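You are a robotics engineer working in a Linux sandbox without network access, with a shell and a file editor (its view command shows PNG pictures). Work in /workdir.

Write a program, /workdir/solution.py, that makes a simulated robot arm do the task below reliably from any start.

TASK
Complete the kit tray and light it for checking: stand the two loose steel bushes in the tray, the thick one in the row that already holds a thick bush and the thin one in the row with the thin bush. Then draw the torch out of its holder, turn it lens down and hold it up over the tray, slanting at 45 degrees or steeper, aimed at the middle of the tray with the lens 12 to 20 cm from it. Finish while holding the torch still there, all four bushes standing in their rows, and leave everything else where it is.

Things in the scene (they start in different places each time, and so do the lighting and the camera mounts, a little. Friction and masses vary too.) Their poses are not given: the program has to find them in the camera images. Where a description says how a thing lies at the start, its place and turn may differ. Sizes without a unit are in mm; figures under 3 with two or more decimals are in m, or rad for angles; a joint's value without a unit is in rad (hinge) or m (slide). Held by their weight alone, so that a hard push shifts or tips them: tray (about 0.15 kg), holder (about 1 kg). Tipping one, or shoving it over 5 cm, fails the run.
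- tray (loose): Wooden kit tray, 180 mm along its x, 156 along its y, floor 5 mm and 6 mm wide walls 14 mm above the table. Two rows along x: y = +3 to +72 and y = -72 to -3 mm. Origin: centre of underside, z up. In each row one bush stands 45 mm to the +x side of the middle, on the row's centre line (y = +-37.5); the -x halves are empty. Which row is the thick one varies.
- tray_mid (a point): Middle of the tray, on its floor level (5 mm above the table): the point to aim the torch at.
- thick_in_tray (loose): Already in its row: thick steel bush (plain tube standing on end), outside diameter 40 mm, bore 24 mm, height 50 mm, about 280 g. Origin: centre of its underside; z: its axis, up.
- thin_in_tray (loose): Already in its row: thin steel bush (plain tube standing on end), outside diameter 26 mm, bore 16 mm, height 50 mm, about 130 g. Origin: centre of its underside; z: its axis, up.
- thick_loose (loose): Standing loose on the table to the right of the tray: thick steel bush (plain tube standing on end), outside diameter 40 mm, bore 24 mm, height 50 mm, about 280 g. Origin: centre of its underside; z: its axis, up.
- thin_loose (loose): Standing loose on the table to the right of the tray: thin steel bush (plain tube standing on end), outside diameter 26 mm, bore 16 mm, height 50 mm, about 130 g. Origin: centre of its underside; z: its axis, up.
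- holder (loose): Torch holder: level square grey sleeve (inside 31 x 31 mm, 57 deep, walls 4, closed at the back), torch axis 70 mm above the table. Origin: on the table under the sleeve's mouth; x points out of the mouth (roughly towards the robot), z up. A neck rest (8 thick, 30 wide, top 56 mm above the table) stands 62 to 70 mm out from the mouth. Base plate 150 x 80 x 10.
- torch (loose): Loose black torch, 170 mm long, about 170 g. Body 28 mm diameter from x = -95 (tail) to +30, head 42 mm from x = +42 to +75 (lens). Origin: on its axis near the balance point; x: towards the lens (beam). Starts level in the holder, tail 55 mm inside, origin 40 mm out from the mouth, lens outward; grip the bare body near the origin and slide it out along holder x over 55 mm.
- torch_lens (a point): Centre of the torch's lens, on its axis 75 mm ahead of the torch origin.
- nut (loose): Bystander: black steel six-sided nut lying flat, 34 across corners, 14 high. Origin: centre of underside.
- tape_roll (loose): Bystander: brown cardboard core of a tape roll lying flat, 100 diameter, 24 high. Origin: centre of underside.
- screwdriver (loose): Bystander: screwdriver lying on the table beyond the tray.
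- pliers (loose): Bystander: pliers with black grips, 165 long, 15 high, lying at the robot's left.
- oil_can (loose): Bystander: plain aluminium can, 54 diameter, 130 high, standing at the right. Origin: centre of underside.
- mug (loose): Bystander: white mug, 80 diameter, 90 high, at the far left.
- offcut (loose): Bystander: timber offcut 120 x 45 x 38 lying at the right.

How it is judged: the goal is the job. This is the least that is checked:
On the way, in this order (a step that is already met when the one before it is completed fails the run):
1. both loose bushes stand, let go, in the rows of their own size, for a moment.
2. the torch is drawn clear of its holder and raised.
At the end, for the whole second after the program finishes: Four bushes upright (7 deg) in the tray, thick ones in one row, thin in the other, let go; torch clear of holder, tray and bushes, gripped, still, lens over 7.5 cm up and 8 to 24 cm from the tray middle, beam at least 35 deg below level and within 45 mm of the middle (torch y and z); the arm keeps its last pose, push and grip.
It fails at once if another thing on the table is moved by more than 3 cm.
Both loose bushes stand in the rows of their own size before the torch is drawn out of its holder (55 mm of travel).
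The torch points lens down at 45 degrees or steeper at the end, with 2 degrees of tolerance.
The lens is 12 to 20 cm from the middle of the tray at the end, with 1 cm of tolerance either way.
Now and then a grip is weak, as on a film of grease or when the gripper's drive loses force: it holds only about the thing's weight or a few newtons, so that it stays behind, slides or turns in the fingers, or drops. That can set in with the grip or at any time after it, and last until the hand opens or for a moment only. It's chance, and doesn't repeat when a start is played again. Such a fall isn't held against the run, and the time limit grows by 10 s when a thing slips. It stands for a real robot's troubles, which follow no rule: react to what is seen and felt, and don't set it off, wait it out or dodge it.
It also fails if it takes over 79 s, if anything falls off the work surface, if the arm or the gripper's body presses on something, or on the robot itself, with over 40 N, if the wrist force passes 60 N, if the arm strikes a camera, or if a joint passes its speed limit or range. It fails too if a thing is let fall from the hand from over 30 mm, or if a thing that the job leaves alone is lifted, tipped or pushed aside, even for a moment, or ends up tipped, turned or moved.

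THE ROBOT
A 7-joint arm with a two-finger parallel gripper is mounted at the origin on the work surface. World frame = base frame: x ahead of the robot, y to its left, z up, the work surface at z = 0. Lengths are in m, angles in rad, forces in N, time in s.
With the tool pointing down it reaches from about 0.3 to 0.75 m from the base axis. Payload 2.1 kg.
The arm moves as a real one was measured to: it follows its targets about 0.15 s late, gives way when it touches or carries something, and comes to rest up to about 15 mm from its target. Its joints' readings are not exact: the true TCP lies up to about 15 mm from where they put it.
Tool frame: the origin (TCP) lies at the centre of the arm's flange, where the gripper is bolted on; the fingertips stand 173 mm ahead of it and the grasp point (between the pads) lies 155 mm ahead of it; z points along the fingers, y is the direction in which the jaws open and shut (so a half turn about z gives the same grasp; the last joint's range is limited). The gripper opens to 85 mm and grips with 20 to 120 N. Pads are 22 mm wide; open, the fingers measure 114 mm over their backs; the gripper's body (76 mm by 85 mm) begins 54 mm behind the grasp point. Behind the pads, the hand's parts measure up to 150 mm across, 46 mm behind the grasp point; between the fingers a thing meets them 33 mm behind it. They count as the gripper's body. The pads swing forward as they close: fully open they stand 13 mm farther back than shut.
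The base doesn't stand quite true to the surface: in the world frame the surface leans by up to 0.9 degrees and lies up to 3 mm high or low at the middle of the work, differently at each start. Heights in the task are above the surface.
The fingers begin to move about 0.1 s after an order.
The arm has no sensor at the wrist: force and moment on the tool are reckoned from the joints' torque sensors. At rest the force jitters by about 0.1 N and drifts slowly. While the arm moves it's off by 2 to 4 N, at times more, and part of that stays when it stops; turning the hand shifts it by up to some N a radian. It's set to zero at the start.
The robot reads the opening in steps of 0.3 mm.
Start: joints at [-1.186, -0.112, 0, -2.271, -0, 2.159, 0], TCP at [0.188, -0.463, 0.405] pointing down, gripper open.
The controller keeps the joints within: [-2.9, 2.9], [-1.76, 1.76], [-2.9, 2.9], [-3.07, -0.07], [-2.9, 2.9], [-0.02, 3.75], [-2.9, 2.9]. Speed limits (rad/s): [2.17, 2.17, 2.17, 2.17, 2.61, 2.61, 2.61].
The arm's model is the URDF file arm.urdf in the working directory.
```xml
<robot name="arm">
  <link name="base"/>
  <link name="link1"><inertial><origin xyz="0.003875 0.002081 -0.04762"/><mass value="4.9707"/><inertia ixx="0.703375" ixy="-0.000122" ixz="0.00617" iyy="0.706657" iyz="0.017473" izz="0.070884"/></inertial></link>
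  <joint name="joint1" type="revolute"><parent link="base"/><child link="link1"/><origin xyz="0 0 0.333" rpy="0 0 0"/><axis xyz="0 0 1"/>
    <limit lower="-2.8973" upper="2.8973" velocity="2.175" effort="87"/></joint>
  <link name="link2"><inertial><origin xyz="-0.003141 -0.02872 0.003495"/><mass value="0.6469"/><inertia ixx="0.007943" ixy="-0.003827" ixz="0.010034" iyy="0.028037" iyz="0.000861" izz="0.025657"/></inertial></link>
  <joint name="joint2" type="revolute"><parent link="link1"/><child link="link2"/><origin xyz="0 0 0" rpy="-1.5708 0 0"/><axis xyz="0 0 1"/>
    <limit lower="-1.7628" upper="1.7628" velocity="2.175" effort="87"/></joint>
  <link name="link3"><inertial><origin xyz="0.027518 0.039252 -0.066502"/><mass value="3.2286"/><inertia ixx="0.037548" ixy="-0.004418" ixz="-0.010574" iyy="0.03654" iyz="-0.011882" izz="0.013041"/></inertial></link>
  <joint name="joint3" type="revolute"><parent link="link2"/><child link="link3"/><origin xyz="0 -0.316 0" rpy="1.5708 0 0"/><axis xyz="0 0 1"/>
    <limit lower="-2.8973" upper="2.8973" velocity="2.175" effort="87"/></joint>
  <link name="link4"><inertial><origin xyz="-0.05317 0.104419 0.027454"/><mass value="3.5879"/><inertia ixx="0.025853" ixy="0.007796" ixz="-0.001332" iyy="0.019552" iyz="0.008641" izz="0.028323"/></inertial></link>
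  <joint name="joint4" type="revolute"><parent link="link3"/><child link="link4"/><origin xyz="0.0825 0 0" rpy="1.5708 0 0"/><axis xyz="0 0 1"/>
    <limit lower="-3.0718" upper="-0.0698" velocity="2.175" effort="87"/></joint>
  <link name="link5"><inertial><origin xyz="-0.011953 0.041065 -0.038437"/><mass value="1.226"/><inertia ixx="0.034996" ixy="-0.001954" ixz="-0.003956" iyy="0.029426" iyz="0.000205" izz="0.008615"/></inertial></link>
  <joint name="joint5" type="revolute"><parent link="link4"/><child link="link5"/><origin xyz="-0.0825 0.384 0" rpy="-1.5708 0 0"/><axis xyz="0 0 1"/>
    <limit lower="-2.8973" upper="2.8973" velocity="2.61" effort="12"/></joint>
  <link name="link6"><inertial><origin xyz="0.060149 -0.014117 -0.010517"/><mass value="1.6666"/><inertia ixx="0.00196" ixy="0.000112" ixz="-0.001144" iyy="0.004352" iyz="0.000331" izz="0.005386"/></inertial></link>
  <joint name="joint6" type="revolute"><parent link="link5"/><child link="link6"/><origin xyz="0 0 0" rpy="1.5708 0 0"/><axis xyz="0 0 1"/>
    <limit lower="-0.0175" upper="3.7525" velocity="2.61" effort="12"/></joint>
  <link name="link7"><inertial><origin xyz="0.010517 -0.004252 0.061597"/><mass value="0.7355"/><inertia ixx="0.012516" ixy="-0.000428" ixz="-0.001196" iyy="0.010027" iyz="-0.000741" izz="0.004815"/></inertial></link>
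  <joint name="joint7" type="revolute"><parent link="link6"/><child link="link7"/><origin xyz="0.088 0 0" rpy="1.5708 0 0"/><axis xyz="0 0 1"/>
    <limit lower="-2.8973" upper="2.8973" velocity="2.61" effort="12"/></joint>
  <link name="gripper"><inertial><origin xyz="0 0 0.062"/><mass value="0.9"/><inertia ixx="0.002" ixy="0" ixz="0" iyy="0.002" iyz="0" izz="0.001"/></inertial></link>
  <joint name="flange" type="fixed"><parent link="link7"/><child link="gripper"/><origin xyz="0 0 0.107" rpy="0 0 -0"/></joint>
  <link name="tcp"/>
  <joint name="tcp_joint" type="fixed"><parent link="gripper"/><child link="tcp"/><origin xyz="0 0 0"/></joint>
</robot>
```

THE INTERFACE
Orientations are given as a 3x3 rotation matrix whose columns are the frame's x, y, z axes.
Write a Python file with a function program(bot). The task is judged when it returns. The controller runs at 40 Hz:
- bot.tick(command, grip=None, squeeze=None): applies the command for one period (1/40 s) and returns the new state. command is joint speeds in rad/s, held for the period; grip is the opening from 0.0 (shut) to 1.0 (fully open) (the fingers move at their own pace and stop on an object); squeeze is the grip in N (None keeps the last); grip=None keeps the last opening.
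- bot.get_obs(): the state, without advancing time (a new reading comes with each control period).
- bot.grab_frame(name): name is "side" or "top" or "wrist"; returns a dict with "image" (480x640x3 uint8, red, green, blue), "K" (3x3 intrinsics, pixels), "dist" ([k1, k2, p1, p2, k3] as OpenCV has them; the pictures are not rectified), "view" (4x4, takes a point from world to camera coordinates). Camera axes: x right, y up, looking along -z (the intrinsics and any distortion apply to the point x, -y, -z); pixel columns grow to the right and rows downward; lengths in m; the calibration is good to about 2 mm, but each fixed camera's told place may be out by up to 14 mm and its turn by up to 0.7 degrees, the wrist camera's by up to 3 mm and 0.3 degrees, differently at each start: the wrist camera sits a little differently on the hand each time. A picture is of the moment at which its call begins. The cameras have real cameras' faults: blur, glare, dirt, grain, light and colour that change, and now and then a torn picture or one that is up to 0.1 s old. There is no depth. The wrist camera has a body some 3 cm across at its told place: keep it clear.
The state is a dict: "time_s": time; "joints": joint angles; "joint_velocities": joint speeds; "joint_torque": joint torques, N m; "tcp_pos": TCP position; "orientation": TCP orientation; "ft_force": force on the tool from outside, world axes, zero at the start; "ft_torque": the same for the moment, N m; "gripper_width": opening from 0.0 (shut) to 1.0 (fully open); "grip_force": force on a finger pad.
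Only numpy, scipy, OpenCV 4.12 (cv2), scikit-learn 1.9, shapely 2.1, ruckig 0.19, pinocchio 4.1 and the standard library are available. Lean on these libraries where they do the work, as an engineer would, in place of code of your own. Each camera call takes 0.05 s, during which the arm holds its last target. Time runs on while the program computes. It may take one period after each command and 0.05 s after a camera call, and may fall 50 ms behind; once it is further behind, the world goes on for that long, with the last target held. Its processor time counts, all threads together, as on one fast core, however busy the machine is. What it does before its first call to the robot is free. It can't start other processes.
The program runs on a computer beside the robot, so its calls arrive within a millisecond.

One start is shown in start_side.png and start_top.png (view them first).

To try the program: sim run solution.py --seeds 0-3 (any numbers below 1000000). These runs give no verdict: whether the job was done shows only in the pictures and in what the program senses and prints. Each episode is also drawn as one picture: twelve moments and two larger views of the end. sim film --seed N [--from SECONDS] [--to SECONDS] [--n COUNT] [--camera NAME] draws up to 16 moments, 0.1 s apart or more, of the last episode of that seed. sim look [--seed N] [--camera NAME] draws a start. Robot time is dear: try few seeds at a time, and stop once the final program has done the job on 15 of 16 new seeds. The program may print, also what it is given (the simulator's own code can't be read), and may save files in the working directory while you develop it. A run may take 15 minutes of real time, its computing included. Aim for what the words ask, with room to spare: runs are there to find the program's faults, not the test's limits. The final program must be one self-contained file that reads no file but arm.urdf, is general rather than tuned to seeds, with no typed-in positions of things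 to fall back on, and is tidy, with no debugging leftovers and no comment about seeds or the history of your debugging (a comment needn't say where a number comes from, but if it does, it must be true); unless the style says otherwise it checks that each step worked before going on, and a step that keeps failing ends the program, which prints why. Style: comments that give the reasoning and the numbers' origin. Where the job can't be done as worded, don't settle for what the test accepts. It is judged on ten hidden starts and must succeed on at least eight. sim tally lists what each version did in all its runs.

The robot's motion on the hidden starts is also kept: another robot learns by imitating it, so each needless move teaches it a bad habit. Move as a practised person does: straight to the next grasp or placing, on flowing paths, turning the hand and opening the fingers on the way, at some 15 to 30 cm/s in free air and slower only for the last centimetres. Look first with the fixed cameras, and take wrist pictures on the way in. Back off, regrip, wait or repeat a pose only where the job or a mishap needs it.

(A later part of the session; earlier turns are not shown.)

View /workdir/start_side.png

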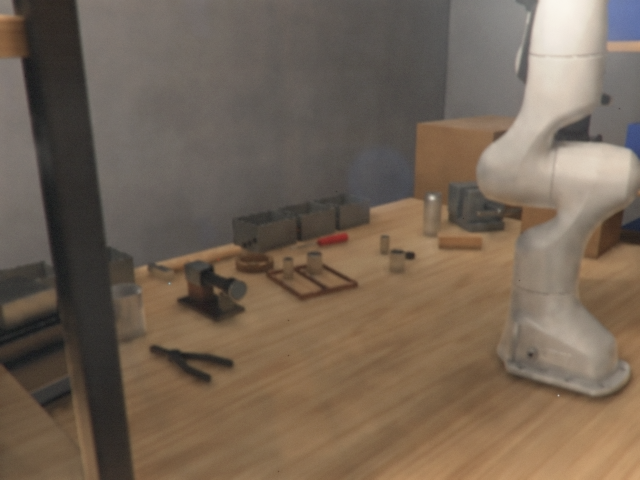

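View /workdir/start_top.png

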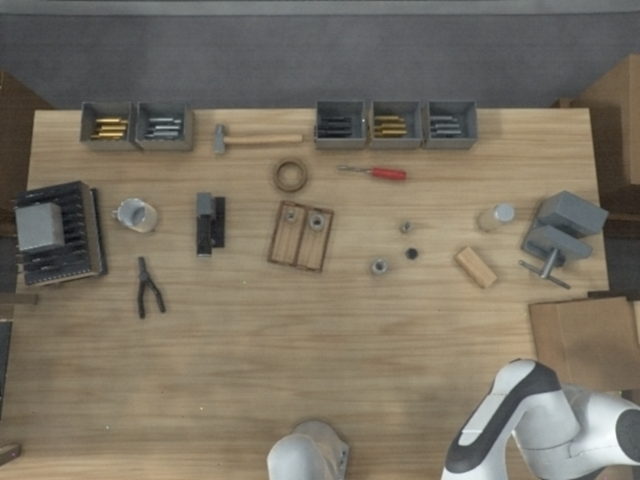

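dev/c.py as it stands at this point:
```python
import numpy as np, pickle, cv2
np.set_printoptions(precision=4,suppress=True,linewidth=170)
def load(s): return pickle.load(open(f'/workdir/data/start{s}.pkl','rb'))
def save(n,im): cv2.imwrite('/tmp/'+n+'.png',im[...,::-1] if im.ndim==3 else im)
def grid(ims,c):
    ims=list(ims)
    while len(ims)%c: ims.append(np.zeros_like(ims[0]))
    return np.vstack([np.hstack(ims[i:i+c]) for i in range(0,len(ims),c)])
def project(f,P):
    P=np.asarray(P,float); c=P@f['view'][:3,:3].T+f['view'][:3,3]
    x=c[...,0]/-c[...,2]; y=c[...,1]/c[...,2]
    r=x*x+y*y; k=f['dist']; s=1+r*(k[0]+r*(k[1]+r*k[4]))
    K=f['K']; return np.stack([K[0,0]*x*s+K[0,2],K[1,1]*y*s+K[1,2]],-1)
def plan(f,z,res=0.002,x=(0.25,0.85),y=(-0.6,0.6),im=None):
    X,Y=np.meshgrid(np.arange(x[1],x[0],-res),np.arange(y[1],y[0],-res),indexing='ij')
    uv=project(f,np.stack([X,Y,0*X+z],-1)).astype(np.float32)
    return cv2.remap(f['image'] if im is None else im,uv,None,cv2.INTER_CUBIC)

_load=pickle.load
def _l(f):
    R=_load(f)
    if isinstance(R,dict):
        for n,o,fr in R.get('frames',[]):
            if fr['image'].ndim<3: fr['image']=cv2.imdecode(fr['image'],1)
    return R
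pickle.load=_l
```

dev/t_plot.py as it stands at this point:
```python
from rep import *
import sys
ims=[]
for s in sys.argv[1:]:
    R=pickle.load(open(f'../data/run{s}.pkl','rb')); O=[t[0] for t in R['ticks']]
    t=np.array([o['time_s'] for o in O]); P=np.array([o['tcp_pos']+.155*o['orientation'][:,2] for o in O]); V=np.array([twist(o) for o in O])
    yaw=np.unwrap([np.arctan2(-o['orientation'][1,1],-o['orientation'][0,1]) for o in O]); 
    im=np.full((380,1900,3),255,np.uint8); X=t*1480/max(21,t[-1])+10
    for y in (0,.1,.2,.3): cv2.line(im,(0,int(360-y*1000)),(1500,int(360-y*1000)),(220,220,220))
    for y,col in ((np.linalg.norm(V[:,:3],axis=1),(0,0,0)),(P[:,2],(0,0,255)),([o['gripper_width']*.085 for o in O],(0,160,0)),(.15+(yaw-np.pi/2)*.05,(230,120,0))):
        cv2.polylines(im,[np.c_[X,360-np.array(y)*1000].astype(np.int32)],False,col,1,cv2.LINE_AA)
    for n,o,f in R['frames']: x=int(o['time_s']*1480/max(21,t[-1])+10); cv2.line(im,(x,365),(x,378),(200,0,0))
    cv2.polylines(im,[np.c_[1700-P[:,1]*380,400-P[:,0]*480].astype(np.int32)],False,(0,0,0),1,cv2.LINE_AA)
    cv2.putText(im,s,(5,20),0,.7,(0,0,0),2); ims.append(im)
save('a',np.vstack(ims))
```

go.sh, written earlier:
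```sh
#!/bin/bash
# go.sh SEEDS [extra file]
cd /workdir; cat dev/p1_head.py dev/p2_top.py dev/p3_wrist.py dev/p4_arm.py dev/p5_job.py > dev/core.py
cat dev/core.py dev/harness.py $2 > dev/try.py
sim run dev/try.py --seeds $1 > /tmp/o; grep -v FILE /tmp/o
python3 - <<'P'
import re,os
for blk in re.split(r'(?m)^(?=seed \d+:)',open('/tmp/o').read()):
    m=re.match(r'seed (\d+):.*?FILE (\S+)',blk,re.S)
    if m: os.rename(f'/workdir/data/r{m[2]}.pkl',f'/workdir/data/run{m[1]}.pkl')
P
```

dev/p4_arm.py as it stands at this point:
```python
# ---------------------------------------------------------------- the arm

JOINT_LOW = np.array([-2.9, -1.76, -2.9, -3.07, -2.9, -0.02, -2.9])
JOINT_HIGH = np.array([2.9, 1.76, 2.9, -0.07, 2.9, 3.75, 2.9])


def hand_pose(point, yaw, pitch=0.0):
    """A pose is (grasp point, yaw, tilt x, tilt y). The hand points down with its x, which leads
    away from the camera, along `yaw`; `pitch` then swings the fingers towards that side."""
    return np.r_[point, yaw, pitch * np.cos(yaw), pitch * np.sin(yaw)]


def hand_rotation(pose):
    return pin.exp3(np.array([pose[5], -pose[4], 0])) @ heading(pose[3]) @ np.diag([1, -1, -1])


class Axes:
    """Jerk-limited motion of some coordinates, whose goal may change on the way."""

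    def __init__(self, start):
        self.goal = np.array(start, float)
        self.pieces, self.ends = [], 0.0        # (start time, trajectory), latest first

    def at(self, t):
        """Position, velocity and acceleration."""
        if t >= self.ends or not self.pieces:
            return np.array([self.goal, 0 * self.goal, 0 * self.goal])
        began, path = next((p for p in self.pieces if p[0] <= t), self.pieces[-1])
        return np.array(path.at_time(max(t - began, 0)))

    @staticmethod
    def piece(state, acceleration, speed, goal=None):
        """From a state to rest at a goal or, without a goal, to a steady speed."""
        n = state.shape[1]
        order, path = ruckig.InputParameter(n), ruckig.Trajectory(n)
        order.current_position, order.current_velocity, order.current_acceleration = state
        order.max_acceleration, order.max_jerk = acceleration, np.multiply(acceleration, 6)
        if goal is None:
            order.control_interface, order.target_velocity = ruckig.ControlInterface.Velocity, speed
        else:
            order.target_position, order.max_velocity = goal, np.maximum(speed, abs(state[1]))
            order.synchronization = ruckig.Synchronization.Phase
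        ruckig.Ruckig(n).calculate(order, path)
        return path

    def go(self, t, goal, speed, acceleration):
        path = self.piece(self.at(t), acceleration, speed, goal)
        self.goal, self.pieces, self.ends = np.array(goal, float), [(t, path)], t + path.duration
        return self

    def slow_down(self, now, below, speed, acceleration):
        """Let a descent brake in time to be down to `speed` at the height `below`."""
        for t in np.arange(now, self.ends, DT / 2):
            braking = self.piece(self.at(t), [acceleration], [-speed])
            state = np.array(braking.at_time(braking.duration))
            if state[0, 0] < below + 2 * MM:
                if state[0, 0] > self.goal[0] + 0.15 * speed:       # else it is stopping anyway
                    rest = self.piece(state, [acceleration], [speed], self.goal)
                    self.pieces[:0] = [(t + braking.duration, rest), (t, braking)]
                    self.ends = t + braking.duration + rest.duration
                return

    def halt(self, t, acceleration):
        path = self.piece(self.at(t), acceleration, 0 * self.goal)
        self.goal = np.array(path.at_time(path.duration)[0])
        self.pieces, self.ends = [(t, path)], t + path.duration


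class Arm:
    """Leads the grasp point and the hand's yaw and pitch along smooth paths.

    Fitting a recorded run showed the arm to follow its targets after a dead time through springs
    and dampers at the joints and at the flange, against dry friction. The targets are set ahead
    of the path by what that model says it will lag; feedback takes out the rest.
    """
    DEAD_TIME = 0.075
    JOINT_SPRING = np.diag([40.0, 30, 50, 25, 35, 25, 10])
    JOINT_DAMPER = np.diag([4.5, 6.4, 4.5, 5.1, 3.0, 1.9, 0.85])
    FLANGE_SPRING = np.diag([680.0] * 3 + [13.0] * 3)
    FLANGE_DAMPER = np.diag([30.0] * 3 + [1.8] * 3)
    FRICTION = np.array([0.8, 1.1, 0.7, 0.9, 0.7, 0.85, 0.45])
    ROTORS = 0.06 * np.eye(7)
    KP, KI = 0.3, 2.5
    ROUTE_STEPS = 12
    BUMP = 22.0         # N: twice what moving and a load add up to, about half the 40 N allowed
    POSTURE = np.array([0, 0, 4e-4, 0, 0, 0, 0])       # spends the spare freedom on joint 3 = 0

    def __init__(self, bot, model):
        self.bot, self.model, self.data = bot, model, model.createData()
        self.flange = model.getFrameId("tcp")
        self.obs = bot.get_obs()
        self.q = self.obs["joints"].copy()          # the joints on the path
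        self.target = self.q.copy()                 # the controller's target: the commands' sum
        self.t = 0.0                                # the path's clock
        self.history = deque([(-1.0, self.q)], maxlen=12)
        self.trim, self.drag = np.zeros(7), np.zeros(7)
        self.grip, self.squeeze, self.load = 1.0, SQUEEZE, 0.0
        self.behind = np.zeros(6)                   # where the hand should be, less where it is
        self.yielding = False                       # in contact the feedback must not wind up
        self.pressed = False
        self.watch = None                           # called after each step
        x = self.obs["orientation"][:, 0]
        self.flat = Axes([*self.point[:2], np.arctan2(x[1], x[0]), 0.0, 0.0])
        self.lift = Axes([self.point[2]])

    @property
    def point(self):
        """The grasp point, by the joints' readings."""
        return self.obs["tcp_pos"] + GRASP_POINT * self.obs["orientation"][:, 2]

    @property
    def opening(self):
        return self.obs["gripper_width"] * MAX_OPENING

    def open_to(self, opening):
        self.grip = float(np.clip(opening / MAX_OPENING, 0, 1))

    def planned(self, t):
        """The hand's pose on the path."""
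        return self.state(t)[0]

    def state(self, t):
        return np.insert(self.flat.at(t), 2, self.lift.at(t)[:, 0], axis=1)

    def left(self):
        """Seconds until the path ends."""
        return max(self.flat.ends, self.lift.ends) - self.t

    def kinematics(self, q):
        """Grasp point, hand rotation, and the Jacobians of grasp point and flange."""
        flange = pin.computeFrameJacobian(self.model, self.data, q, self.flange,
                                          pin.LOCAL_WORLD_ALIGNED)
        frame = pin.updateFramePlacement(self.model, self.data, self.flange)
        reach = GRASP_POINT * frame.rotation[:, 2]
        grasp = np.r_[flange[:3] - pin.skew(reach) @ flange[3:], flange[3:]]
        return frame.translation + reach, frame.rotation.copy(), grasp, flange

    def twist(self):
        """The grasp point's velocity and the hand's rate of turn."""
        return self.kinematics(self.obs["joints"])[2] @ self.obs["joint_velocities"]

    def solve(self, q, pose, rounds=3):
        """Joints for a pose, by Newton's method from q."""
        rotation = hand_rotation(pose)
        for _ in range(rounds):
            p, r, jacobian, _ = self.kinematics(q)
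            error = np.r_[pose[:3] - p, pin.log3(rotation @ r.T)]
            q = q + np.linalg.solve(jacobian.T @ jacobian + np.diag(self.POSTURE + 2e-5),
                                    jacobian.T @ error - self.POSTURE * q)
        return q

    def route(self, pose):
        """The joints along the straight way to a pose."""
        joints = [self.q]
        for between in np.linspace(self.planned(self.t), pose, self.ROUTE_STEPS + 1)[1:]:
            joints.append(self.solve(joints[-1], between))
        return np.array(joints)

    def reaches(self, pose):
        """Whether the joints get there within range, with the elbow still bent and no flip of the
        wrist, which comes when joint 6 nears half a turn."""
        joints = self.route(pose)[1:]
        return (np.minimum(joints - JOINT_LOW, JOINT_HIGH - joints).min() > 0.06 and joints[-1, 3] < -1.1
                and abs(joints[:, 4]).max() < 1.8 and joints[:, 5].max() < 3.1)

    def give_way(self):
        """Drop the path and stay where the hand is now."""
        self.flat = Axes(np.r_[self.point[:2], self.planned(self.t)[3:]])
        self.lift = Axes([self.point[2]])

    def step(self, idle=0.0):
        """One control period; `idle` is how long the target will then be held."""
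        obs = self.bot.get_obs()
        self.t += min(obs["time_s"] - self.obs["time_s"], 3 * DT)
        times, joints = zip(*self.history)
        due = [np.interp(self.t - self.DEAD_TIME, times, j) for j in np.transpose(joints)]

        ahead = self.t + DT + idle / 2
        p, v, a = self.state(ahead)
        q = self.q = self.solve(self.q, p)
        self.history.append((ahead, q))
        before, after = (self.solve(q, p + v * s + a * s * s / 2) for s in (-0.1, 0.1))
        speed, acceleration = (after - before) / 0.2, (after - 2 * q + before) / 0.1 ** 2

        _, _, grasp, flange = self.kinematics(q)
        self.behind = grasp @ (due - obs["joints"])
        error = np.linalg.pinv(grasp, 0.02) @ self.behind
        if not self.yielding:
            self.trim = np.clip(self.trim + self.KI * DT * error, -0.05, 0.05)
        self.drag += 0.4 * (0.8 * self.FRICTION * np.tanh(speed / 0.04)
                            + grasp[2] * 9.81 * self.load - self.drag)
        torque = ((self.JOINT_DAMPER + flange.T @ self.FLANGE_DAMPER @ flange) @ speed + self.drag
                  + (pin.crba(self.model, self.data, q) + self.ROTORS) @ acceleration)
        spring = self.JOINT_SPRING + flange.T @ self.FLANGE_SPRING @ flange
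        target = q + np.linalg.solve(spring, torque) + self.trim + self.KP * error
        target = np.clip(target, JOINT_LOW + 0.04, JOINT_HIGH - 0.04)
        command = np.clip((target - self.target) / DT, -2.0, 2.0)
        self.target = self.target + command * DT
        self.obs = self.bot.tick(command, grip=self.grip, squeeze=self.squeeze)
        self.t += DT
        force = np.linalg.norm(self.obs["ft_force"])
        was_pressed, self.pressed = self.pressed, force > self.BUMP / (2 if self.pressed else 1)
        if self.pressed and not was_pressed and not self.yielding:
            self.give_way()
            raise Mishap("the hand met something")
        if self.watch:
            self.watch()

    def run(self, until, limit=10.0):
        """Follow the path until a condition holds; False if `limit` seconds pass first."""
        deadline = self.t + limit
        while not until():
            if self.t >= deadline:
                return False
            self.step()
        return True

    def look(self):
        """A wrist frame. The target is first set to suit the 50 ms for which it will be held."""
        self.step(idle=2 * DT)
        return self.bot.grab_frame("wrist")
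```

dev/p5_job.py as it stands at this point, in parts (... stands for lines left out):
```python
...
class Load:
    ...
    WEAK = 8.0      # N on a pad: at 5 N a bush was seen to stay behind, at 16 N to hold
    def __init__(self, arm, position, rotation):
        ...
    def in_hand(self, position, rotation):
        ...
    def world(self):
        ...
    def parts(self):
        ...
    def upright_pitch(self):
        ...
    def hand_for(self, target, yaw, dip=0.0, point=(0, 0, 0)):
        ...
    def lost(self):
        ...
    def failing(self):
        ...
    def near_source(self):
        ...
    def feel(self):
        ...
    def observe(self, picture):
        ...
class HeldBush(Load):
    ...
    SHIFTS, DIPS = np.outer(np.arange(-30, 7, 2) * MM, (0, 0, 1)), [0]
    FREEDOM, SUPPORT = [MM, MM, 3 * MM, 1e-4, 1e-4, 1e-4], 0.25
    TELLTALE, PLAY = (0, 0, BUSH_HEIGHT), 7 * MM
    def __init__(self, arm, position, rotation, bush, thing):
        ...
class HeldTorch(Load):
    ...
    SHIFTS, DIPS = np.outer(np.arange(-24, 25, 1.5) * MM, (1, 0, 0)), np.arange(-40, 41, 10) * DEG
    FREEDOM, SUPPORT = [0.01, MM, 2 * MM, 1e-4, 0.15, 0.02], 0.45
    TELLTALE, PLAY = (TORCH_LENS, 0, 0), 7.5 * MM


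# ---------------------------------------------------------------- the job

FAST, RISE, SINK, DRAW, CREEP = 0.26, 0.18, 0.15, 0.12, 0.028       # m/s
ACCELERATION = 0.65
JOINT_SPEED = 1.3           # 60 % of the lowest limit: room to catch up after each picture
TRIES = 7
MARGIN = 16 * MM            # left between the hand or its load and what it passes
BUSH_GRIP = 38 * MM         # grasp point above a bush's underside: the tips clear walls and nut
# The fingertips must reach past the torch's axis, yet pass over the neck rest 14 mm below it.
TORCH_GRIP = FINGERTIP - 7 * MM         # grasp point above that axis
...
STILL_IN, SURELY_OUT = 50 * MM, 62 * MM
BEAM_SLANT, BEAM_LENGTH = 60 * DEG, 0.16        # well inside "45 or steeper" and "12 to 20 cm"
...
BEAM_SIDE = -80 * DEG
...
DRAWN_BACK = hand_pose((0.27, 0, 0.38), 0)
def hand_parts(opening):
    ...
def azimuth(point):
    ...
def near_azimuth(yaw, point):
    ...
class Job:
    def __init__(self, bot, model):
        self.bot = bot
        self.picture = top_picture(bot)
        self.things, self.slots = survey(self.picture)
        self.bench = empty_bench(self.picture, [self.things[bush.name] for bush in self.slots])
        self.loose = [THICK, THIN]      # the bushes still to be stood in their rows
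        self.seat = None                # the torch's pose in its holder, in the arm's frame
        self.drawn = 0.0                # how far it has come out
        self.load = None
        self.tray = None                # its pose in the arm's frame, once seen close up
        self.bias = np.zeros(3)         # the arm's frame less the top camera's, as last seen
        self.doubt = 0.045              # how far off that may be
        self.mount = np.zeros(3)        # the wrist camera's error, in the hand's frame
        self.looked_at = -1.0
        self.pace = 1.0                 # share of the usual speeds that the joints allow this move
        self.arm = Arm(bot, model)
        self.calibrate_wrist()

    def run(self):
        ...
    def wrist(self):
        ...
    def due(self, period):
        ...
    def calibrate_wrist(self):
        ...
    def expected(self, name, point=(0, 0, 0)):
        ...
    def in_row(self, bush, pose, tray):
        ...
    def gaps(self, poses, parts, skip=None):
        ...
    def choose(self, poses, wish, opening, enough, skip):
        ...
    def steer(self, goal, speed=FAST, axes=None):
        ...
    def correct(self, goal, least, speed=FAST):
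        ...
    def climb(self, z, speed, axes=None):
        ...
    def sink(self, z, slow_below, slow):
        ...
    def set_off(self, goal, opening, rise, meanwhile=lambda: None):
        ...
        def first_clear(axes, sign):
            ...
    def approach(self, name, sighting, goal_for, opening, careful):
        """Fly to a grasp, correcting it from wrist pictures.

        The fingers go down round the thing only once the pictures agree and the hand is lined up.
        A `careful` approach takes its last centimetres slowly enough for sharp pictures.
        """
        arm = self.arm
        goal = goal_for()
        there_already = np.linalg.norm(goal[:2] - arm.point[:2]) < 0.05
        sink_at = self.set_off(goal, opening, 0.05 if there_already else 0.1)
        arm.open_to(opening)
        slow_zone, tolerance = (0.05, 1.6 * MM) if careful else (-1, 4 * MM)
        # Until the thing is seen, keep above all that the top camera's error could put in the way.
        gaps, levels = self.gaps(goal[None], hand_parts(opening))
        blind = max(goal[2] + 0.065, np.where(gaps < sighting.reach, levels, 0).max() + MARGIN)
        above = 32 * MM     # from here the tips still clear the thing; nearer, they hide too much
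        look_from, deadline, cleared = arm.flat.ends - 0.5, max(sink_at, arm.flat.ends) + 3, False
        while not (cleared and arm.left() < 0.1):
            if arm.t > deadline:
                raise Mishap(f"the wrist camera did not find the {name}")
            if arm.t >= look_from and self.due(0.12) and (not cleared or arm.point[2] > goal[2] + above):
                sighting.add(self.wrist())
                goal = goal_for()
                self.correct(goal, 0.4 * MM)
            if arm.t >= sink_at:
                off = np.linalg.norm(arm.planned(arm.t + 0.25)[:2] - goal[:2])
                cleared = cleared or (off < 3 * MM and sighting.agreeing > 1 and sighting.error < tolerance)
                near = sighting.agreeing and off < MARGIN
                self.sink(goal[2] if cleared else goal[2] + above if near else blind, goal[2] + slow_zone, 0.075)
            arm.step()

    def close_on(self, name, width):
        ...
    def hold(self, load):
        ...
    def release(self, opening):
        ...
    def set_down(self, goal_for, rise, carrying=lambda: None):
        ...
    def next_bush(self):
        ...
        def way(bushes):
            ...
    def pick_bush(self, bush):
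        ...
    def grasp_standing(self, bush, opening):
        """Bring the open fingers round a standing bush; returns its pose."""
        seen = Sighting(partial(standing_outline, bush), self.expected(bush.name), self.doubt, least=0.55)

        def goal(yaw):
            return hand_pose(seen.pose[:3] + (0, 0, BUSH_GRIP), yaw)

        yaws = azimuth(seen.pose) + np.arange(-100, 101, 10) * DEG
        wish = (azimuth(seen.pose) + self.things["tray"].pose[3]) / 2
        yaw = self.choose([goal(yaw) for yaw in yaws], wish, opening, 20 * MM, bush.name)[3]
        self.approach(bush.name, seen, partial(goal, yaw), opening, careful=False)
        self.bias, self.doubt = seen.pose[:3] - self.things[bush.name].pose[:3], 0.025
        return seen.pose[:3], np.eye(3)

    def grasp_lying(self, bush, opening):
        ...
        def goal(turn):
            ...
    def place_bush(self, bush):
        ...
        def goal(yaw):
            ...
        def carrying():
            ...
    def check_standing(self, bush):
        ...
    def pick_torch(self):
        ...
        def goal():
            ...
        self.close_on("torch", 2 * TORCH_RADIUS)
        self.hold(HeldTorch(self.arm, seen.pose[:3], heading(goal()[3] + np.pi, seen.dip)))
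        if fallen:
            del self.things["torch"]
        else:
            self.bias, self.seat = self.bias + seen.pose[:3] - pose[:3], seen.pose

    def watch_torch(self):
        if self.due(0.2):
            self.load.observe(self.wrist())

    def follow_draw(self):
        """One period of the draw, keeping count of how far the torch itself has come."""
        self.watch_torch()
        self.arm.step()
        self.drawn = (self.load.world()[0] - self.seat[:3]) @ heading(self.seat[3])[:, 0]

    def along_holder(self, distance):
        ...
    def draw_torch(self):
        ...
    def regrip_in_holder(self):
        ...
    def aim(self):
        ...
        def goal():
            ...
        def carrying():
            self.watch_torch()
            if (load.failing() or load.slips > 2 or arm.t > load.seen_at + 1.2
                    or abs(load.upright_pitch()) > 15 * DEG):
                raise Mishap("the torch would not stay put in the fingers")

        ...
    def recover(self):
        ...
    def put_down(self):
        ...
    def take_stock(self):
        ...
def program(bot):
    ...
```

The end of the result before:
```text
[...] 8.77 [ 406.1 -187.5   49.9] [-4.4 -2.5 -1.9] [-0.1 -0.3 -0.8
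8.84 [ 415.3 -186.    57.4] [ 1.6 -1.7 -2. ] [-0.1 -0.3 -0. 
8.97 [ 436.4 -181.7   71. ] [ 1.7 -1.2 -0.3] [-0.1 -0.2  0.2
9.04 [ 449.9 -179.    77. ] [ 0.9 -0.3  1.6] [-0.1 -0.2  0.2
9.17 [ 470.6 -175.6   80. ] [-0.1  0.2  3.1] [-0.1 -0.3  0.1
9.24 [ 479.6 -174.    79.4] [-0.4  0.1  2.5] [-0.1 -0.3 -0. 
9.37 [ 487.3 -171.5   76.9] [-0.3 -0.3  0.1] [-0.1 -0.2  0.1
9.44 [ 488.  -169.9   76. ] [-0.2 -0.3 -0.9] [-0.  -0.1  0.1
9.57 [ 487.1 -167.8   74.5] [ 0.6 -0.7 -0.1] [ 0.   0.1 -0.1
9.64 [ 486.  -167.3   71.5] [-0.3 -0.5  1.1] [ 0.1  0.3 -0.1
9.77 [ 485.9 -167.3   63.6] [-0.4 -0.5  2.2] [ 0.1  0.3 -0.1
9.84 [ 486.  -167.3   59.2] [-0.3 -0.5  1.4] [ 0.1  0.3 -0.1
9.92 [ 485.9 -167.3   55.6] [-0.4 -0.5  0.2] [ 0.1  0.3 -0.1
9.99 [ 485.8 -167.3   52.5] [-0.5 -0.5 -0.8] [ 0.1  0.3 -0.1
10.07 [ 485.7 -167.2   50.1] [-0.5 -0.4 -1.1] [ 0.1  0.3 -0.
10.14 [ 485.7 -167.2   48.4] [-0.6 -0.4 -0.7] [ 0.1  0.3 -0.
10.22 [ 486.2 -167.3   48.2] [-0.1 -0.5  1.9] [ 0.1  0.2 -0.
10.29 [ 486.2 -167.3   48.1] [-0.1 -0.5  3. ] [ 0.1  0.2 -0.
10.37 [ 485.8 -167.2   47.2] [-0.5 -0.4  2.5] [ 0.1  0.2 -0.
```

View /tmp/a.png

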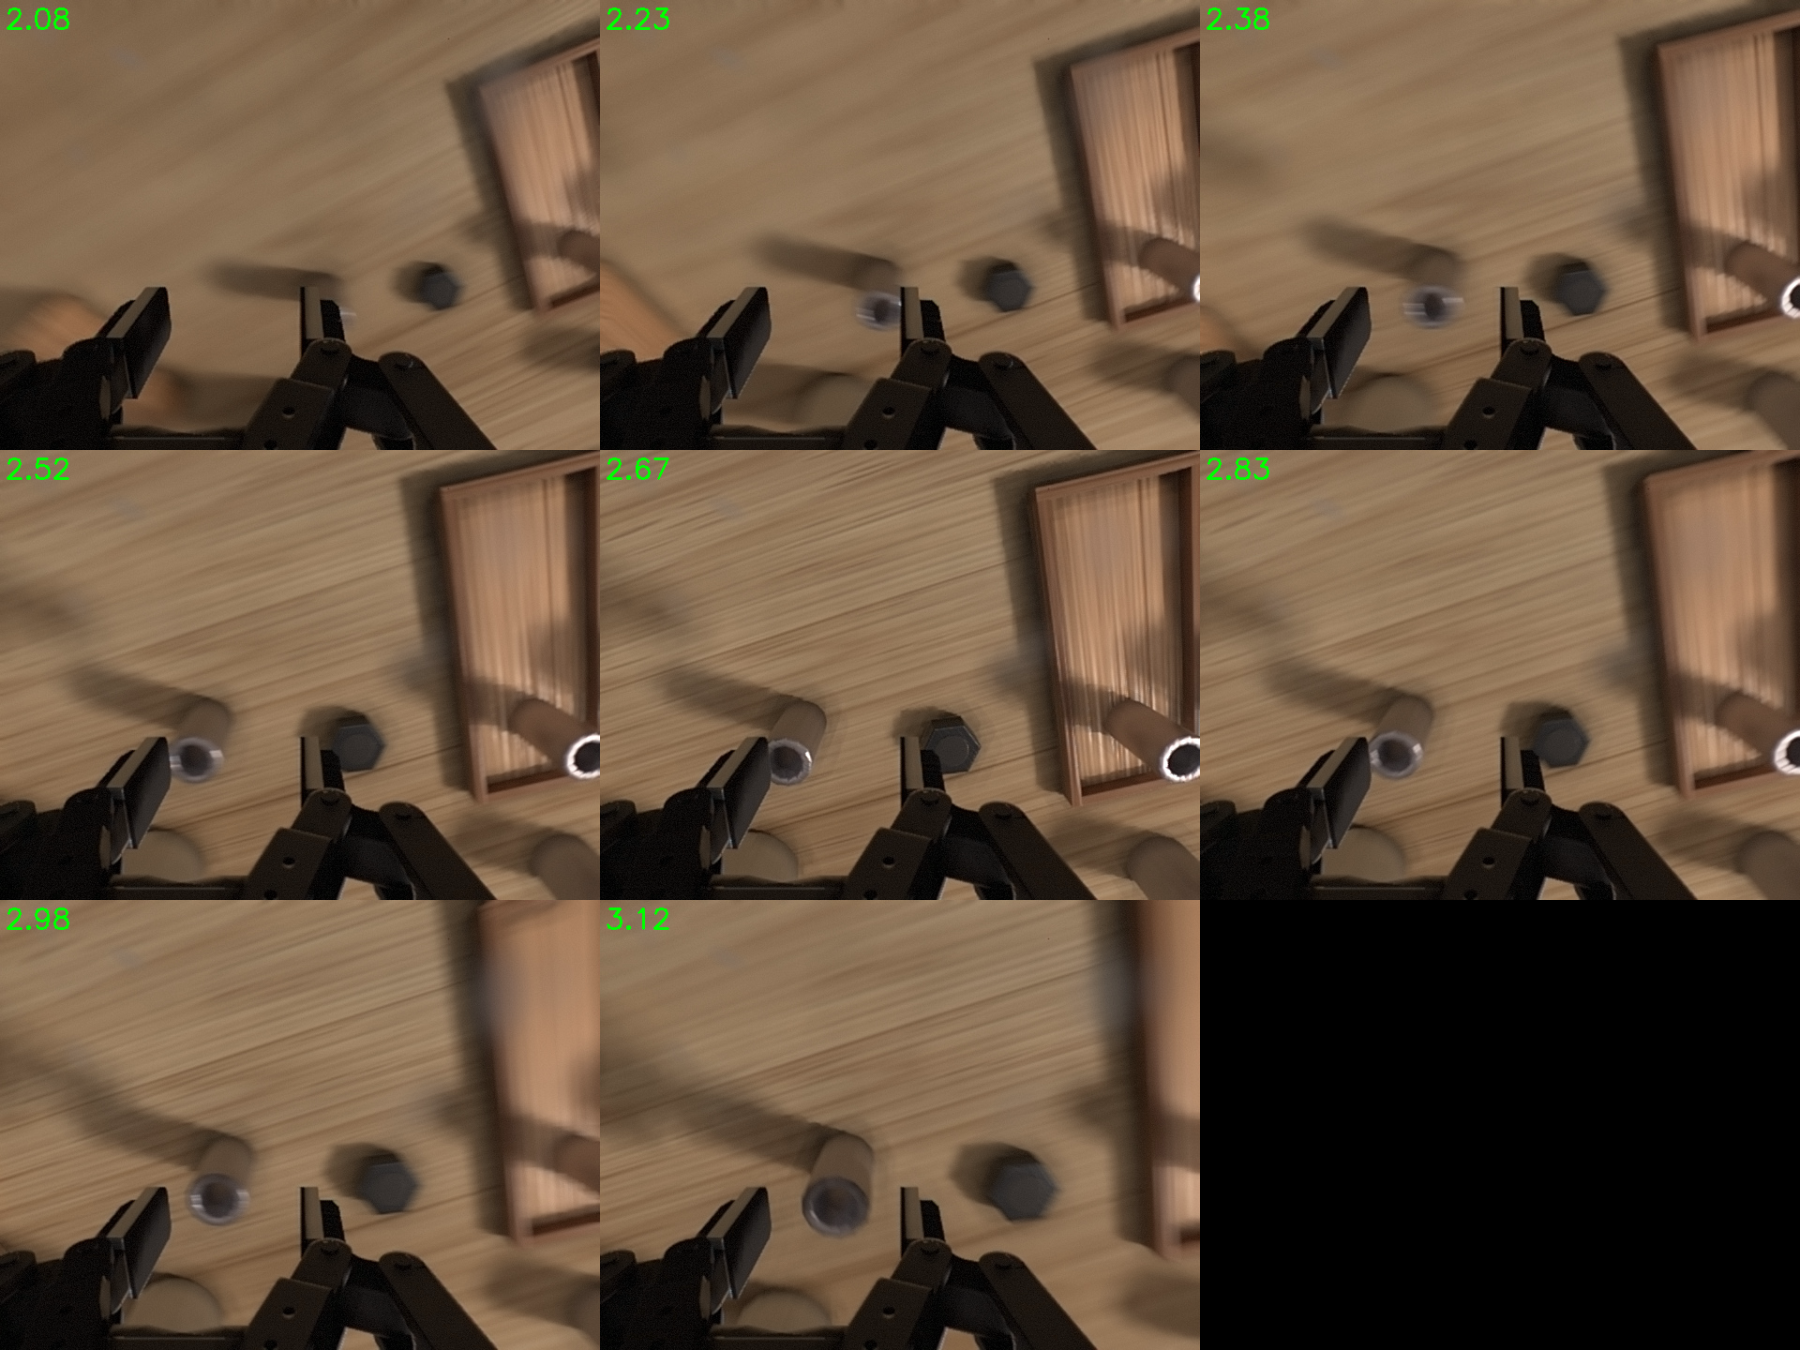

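```bash
cd /workdir/dev; cat p1_head.py p2_top.py p3_wrist.py p4_arm.py p5_job.py > core.py; cat > t_tail.py <<'E'
from c import *
exec(open('core.py').read())
class A: pass
def sim(changes,z0=.19,slow=.075,zone=.05):
    j=Job.__new__(Job); a=j.arm=A(); a.t=0; a.lift=Axes([z0]); a.planned=lambda t:[0,0,a.lift.at(t)[0,0]]
    z=.0873; out=[]
    for k in range(120):
        z+=changes.get(k,0); j.sink(z,z+zone,slow); a.t+=DT; out.append(a.lift.at(a.t)[1,0])
        if a.t>a.lift.ends: break
    return a.t,np.array(out)
print(sim({})[0]); rng=np.random.default_rng(0); r=[]
for i in range(200):
    ch={int(k):rng.normal()*.001 for k in range(rng.integers(6),36,6)}; r.append(sim(ch))
T=np.array([x[0] for x in r]); print(np.percentile(T,[0,50,90,100])); print((r[T.argmax()][1][::3]*1e3).round())
E
python3 t_tail.py
```

```text
1.974999999999997
[1.325 1.45  1.5   2.   ]
[  -1.  -20.  -60. -106. -132. -137. -120.  -89.  -75.  -72.  -67.  -63.  -59.  -55.  -51.  -46.  -42.  -38.  -34.  -30.  -25.  -21.  -17.  -13.   -9.   -5.   -0.]
```

```bash
cd /workdir/dev; export OMP_NUM_THREADS=1 OPENBLAS_NUM_THREADS=1; python3 - <<'E'
s=open('p4_arm.py').read()
s=s.replace('''            order.target_position, order.max_velocity = goal, np.maximum(speed, abs(state[1]))
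''','''            # Starting exactly at the speed limit makes ruckig choose a needlessly slow path.
            order.target_position, order.max_velocity = goal, 1.001 * np.maximum(speed, abs(state[1]))
''')
open('p4_arm.py','w').write(s)
s=open('p5_job.py').read()
s=s.replace("FAST, RISE, SINK, DRAW, CREEP = 0.26, 0.18, 0.15, 0.12, 0.028 ","FAST, RISE, SINK, DRAW, CREEP = 0.25, 0.16, 0.15, 0.12, 0.028 ")
s=s.replace('''        look_from, deadline, cleared = arm.flat.ends - 0.5, max(sink_at, arm.flat.ends) + 3, False
''','''        # The less sure its place, the sooner the pictures begin, to leave time for the correction.
        look_from = arm.flat.ends - 0.2 - 3 * sighting.reach / FAST
        deadline, cleared = max(sink_at, arm.flat.ends) + 3, False
''')
s=s.replace('''        seen = Sighting(partial(standing_outline, bush), self.expected(bush.name), self.doubt, least=0.55)
''','''        seen = Sighting(partial(standing_outline, bush), self.expected(bush.name), self.doubt, least=self.least)
        self.least = 0.55
''')
s=s.replace('''        self.mount = np.zeros(3) ''','''        # The first, wide search may take in the nut, which fits the rim: 2/3 of a bush's outline.
        self.least = 0.7
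        self.mount = np.zeros(3) ''')
s=s.replace('''    def watch_torch(self):
        if self.due(0.2):
            self.load.observe(self.wrist())
''','''    def watch_torch(self, period):
        """Check it in the fingers every so often, and sooner when a picture has failed to."""
        if self.due(period if self.load.seen_at >= self.looked_at else 0.15):
            self.load.observe(self.wrist())
''')
s=s.replace('''        self.watch_torch()
        self.arm.step()''','''        self.watch_torch(0.2)
        self.arm.step()''')
s=s.replace('''            self.watch_torch()
            if (load.failing()''','''            self.watch_torch(0.6 if arm.left() > -0.1 else 0.2)
            if (load.failing()''').replace("load.seen_at + 1.2","load.seen_at + 1.5")
open('p5_job.py','w').write(s)
E
cat p1_head.py p2_top.py p3_wrist.py p4_arm.py p5_job.py > core.py; python3 t_tail.py; ./go.sh 24-27 | grep -v -E "printed|drawn"; python3 t_plot.py 24 25 26 27
```

View /tmp/a.png

```text
1.4499999999999988
[1.325 1.45  1.475 1.525]
[  -1.  -20.  -60. -106. -132. -137. -120.  -89.  -75.  -75.  -75.  -75.  -75.  -75.  -75.  -75.  -75.  -64.  -32.   -5.    0.]
seed 24: ran (20.27 s, 0.62 s of it while the program computed)
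  peaks (forces smoothed over 0.04 s; joint_speed as a share of its limit): {'wrist_N': 6.26, 'joint_speed': 0.49}
      end: dist 159 miss 2 slant 60 drift 0.0 grip 59
      in-hand: ++++++++++++++++++ maxF 10 min grip [60, 60, 59, 59, 59, 59]
seed 25: ran (21.22 s, 0.62 s of it while the program computed)
  peaks (forces smoothed over 0.04 s; joint_speed as a share of its limit): {'wrist_N': 7.36, 'joint_speed': 0.5}
      end: dist 160 miss 1 slant 60 drift 0.0 grip 60
      in-hand: ++++++++?++++++++++ maxF 23 min grip [59, 59, 60, 0, 60, 60]
seed 26: ran (20.13 s, 0.56 s of it while the program computed)
  peaks (forces smoothed over 0.04 s; joint_speed as a share of its limit): {'wrist_N': 10.13, 'joint_speed': 0.43}
      end: dist 159 miss 1 slant 60 drift 0.0 grip 59
      in-hand: -----++++++++++++++++ maxF 35 min grip [59, 59, 61, 61, 60, 59, 59]
seed 27: ran (22.02 s, 0.65 s of it while the program computed)
  peaks (forces smoothed over 0.04 s; joint_speed as a share of its limit): {'wrist_N': 7.12, 'joint_speed': 0.52}
      slip seen 15.80 torch [ 1.2  0.1 13.1] -6.9
      end: dist 160 miss 2 slant 60 drift 0.2 grip 119
      in-hand: +++++++++++?-+++++++++ maxF 18 min grip [60, 59, 59, 25, 119, 119, 119]
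4 run
```

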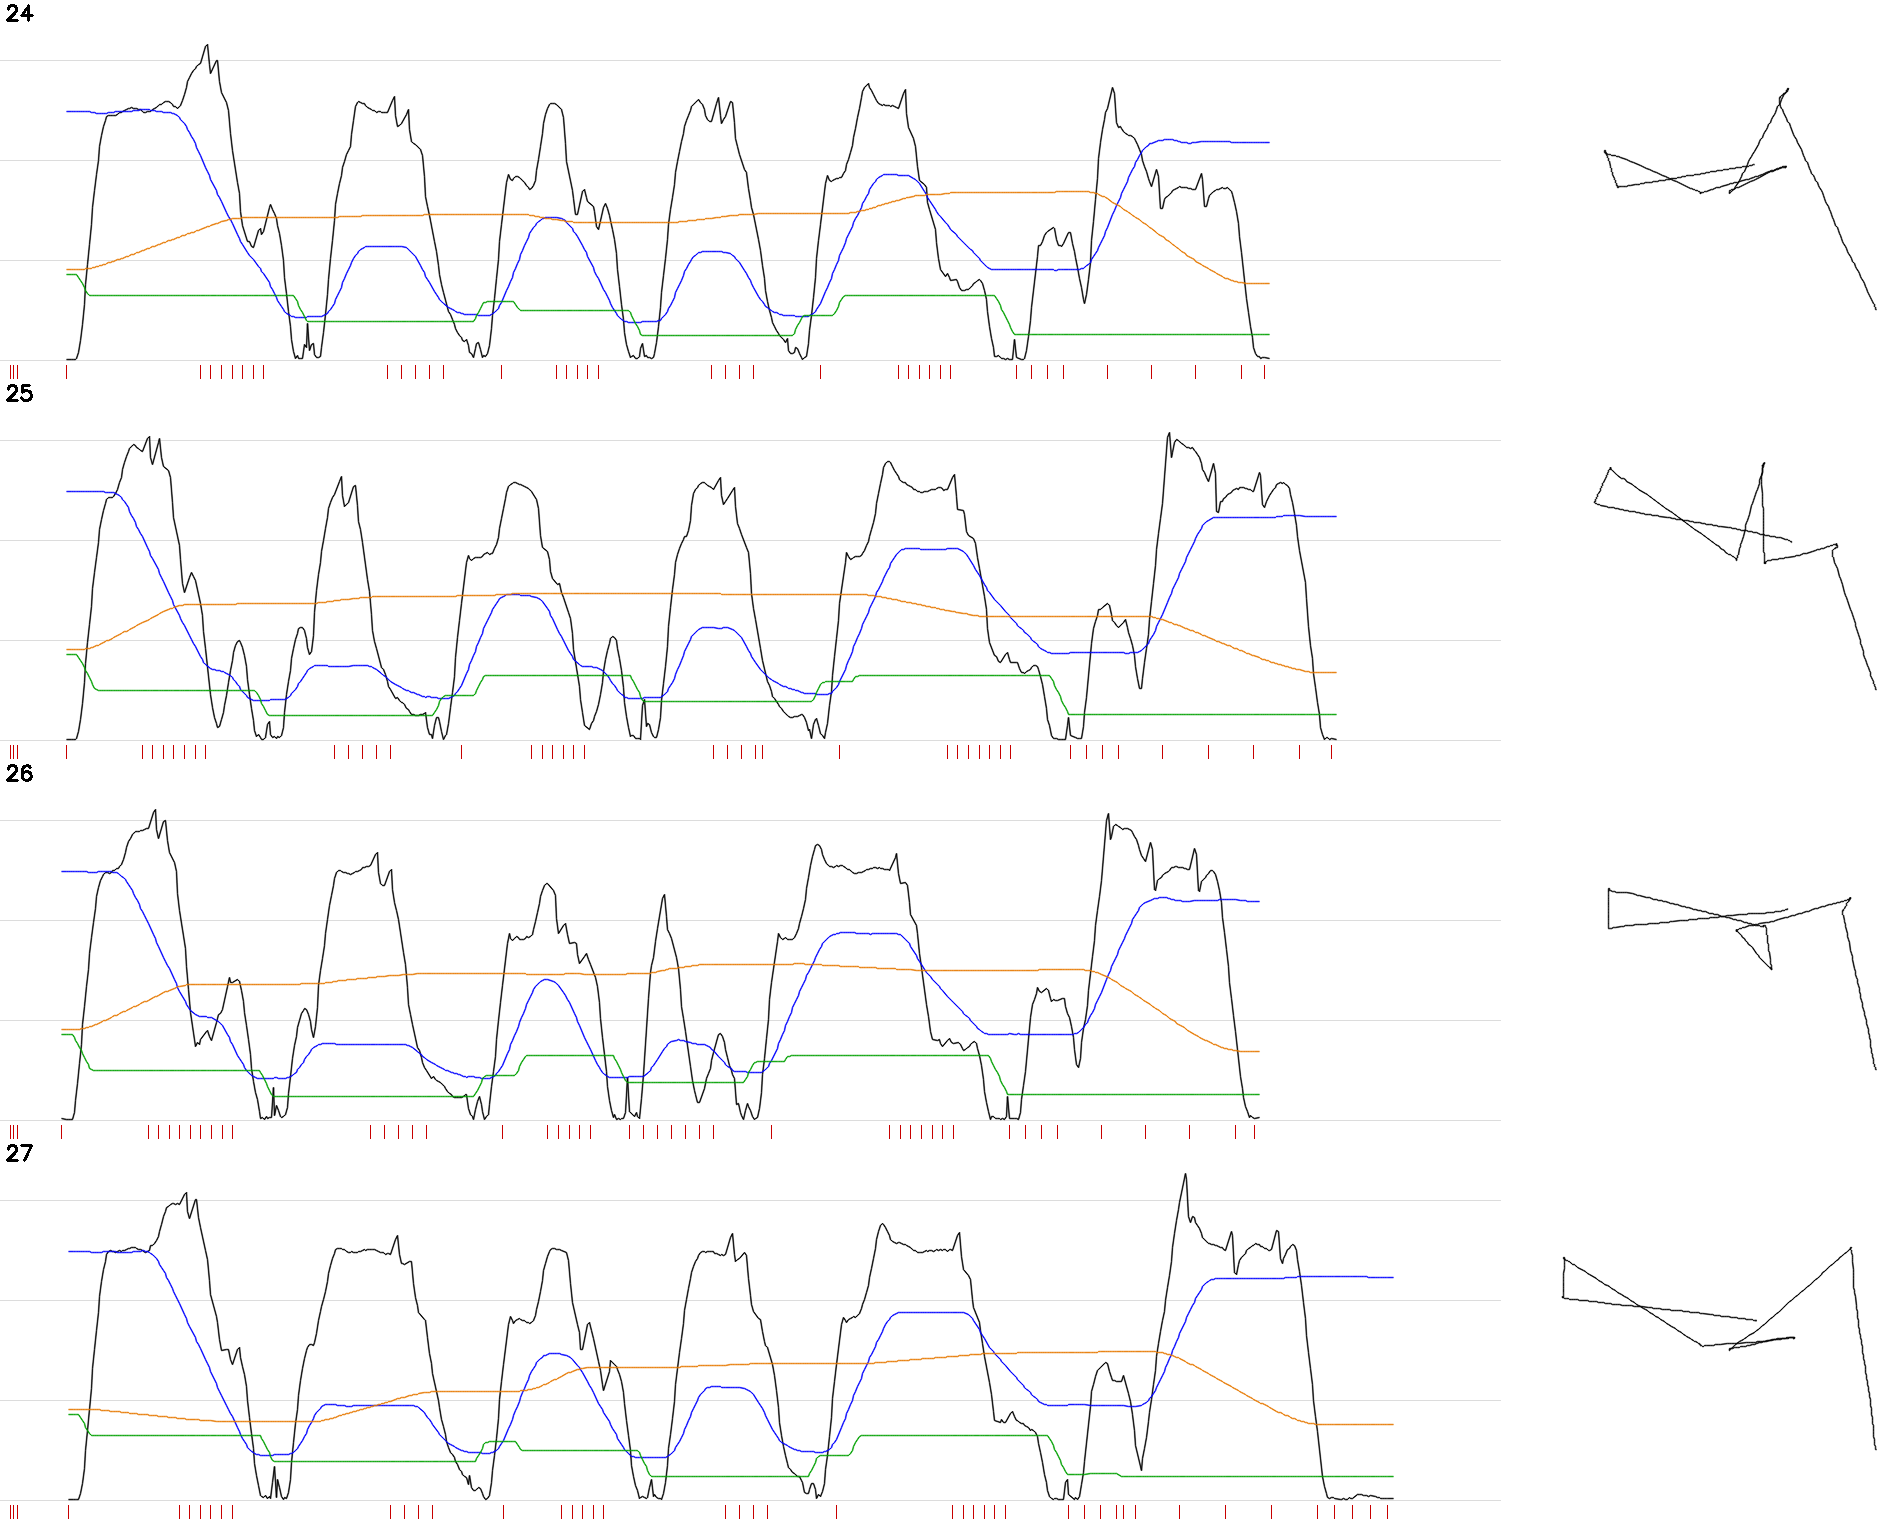

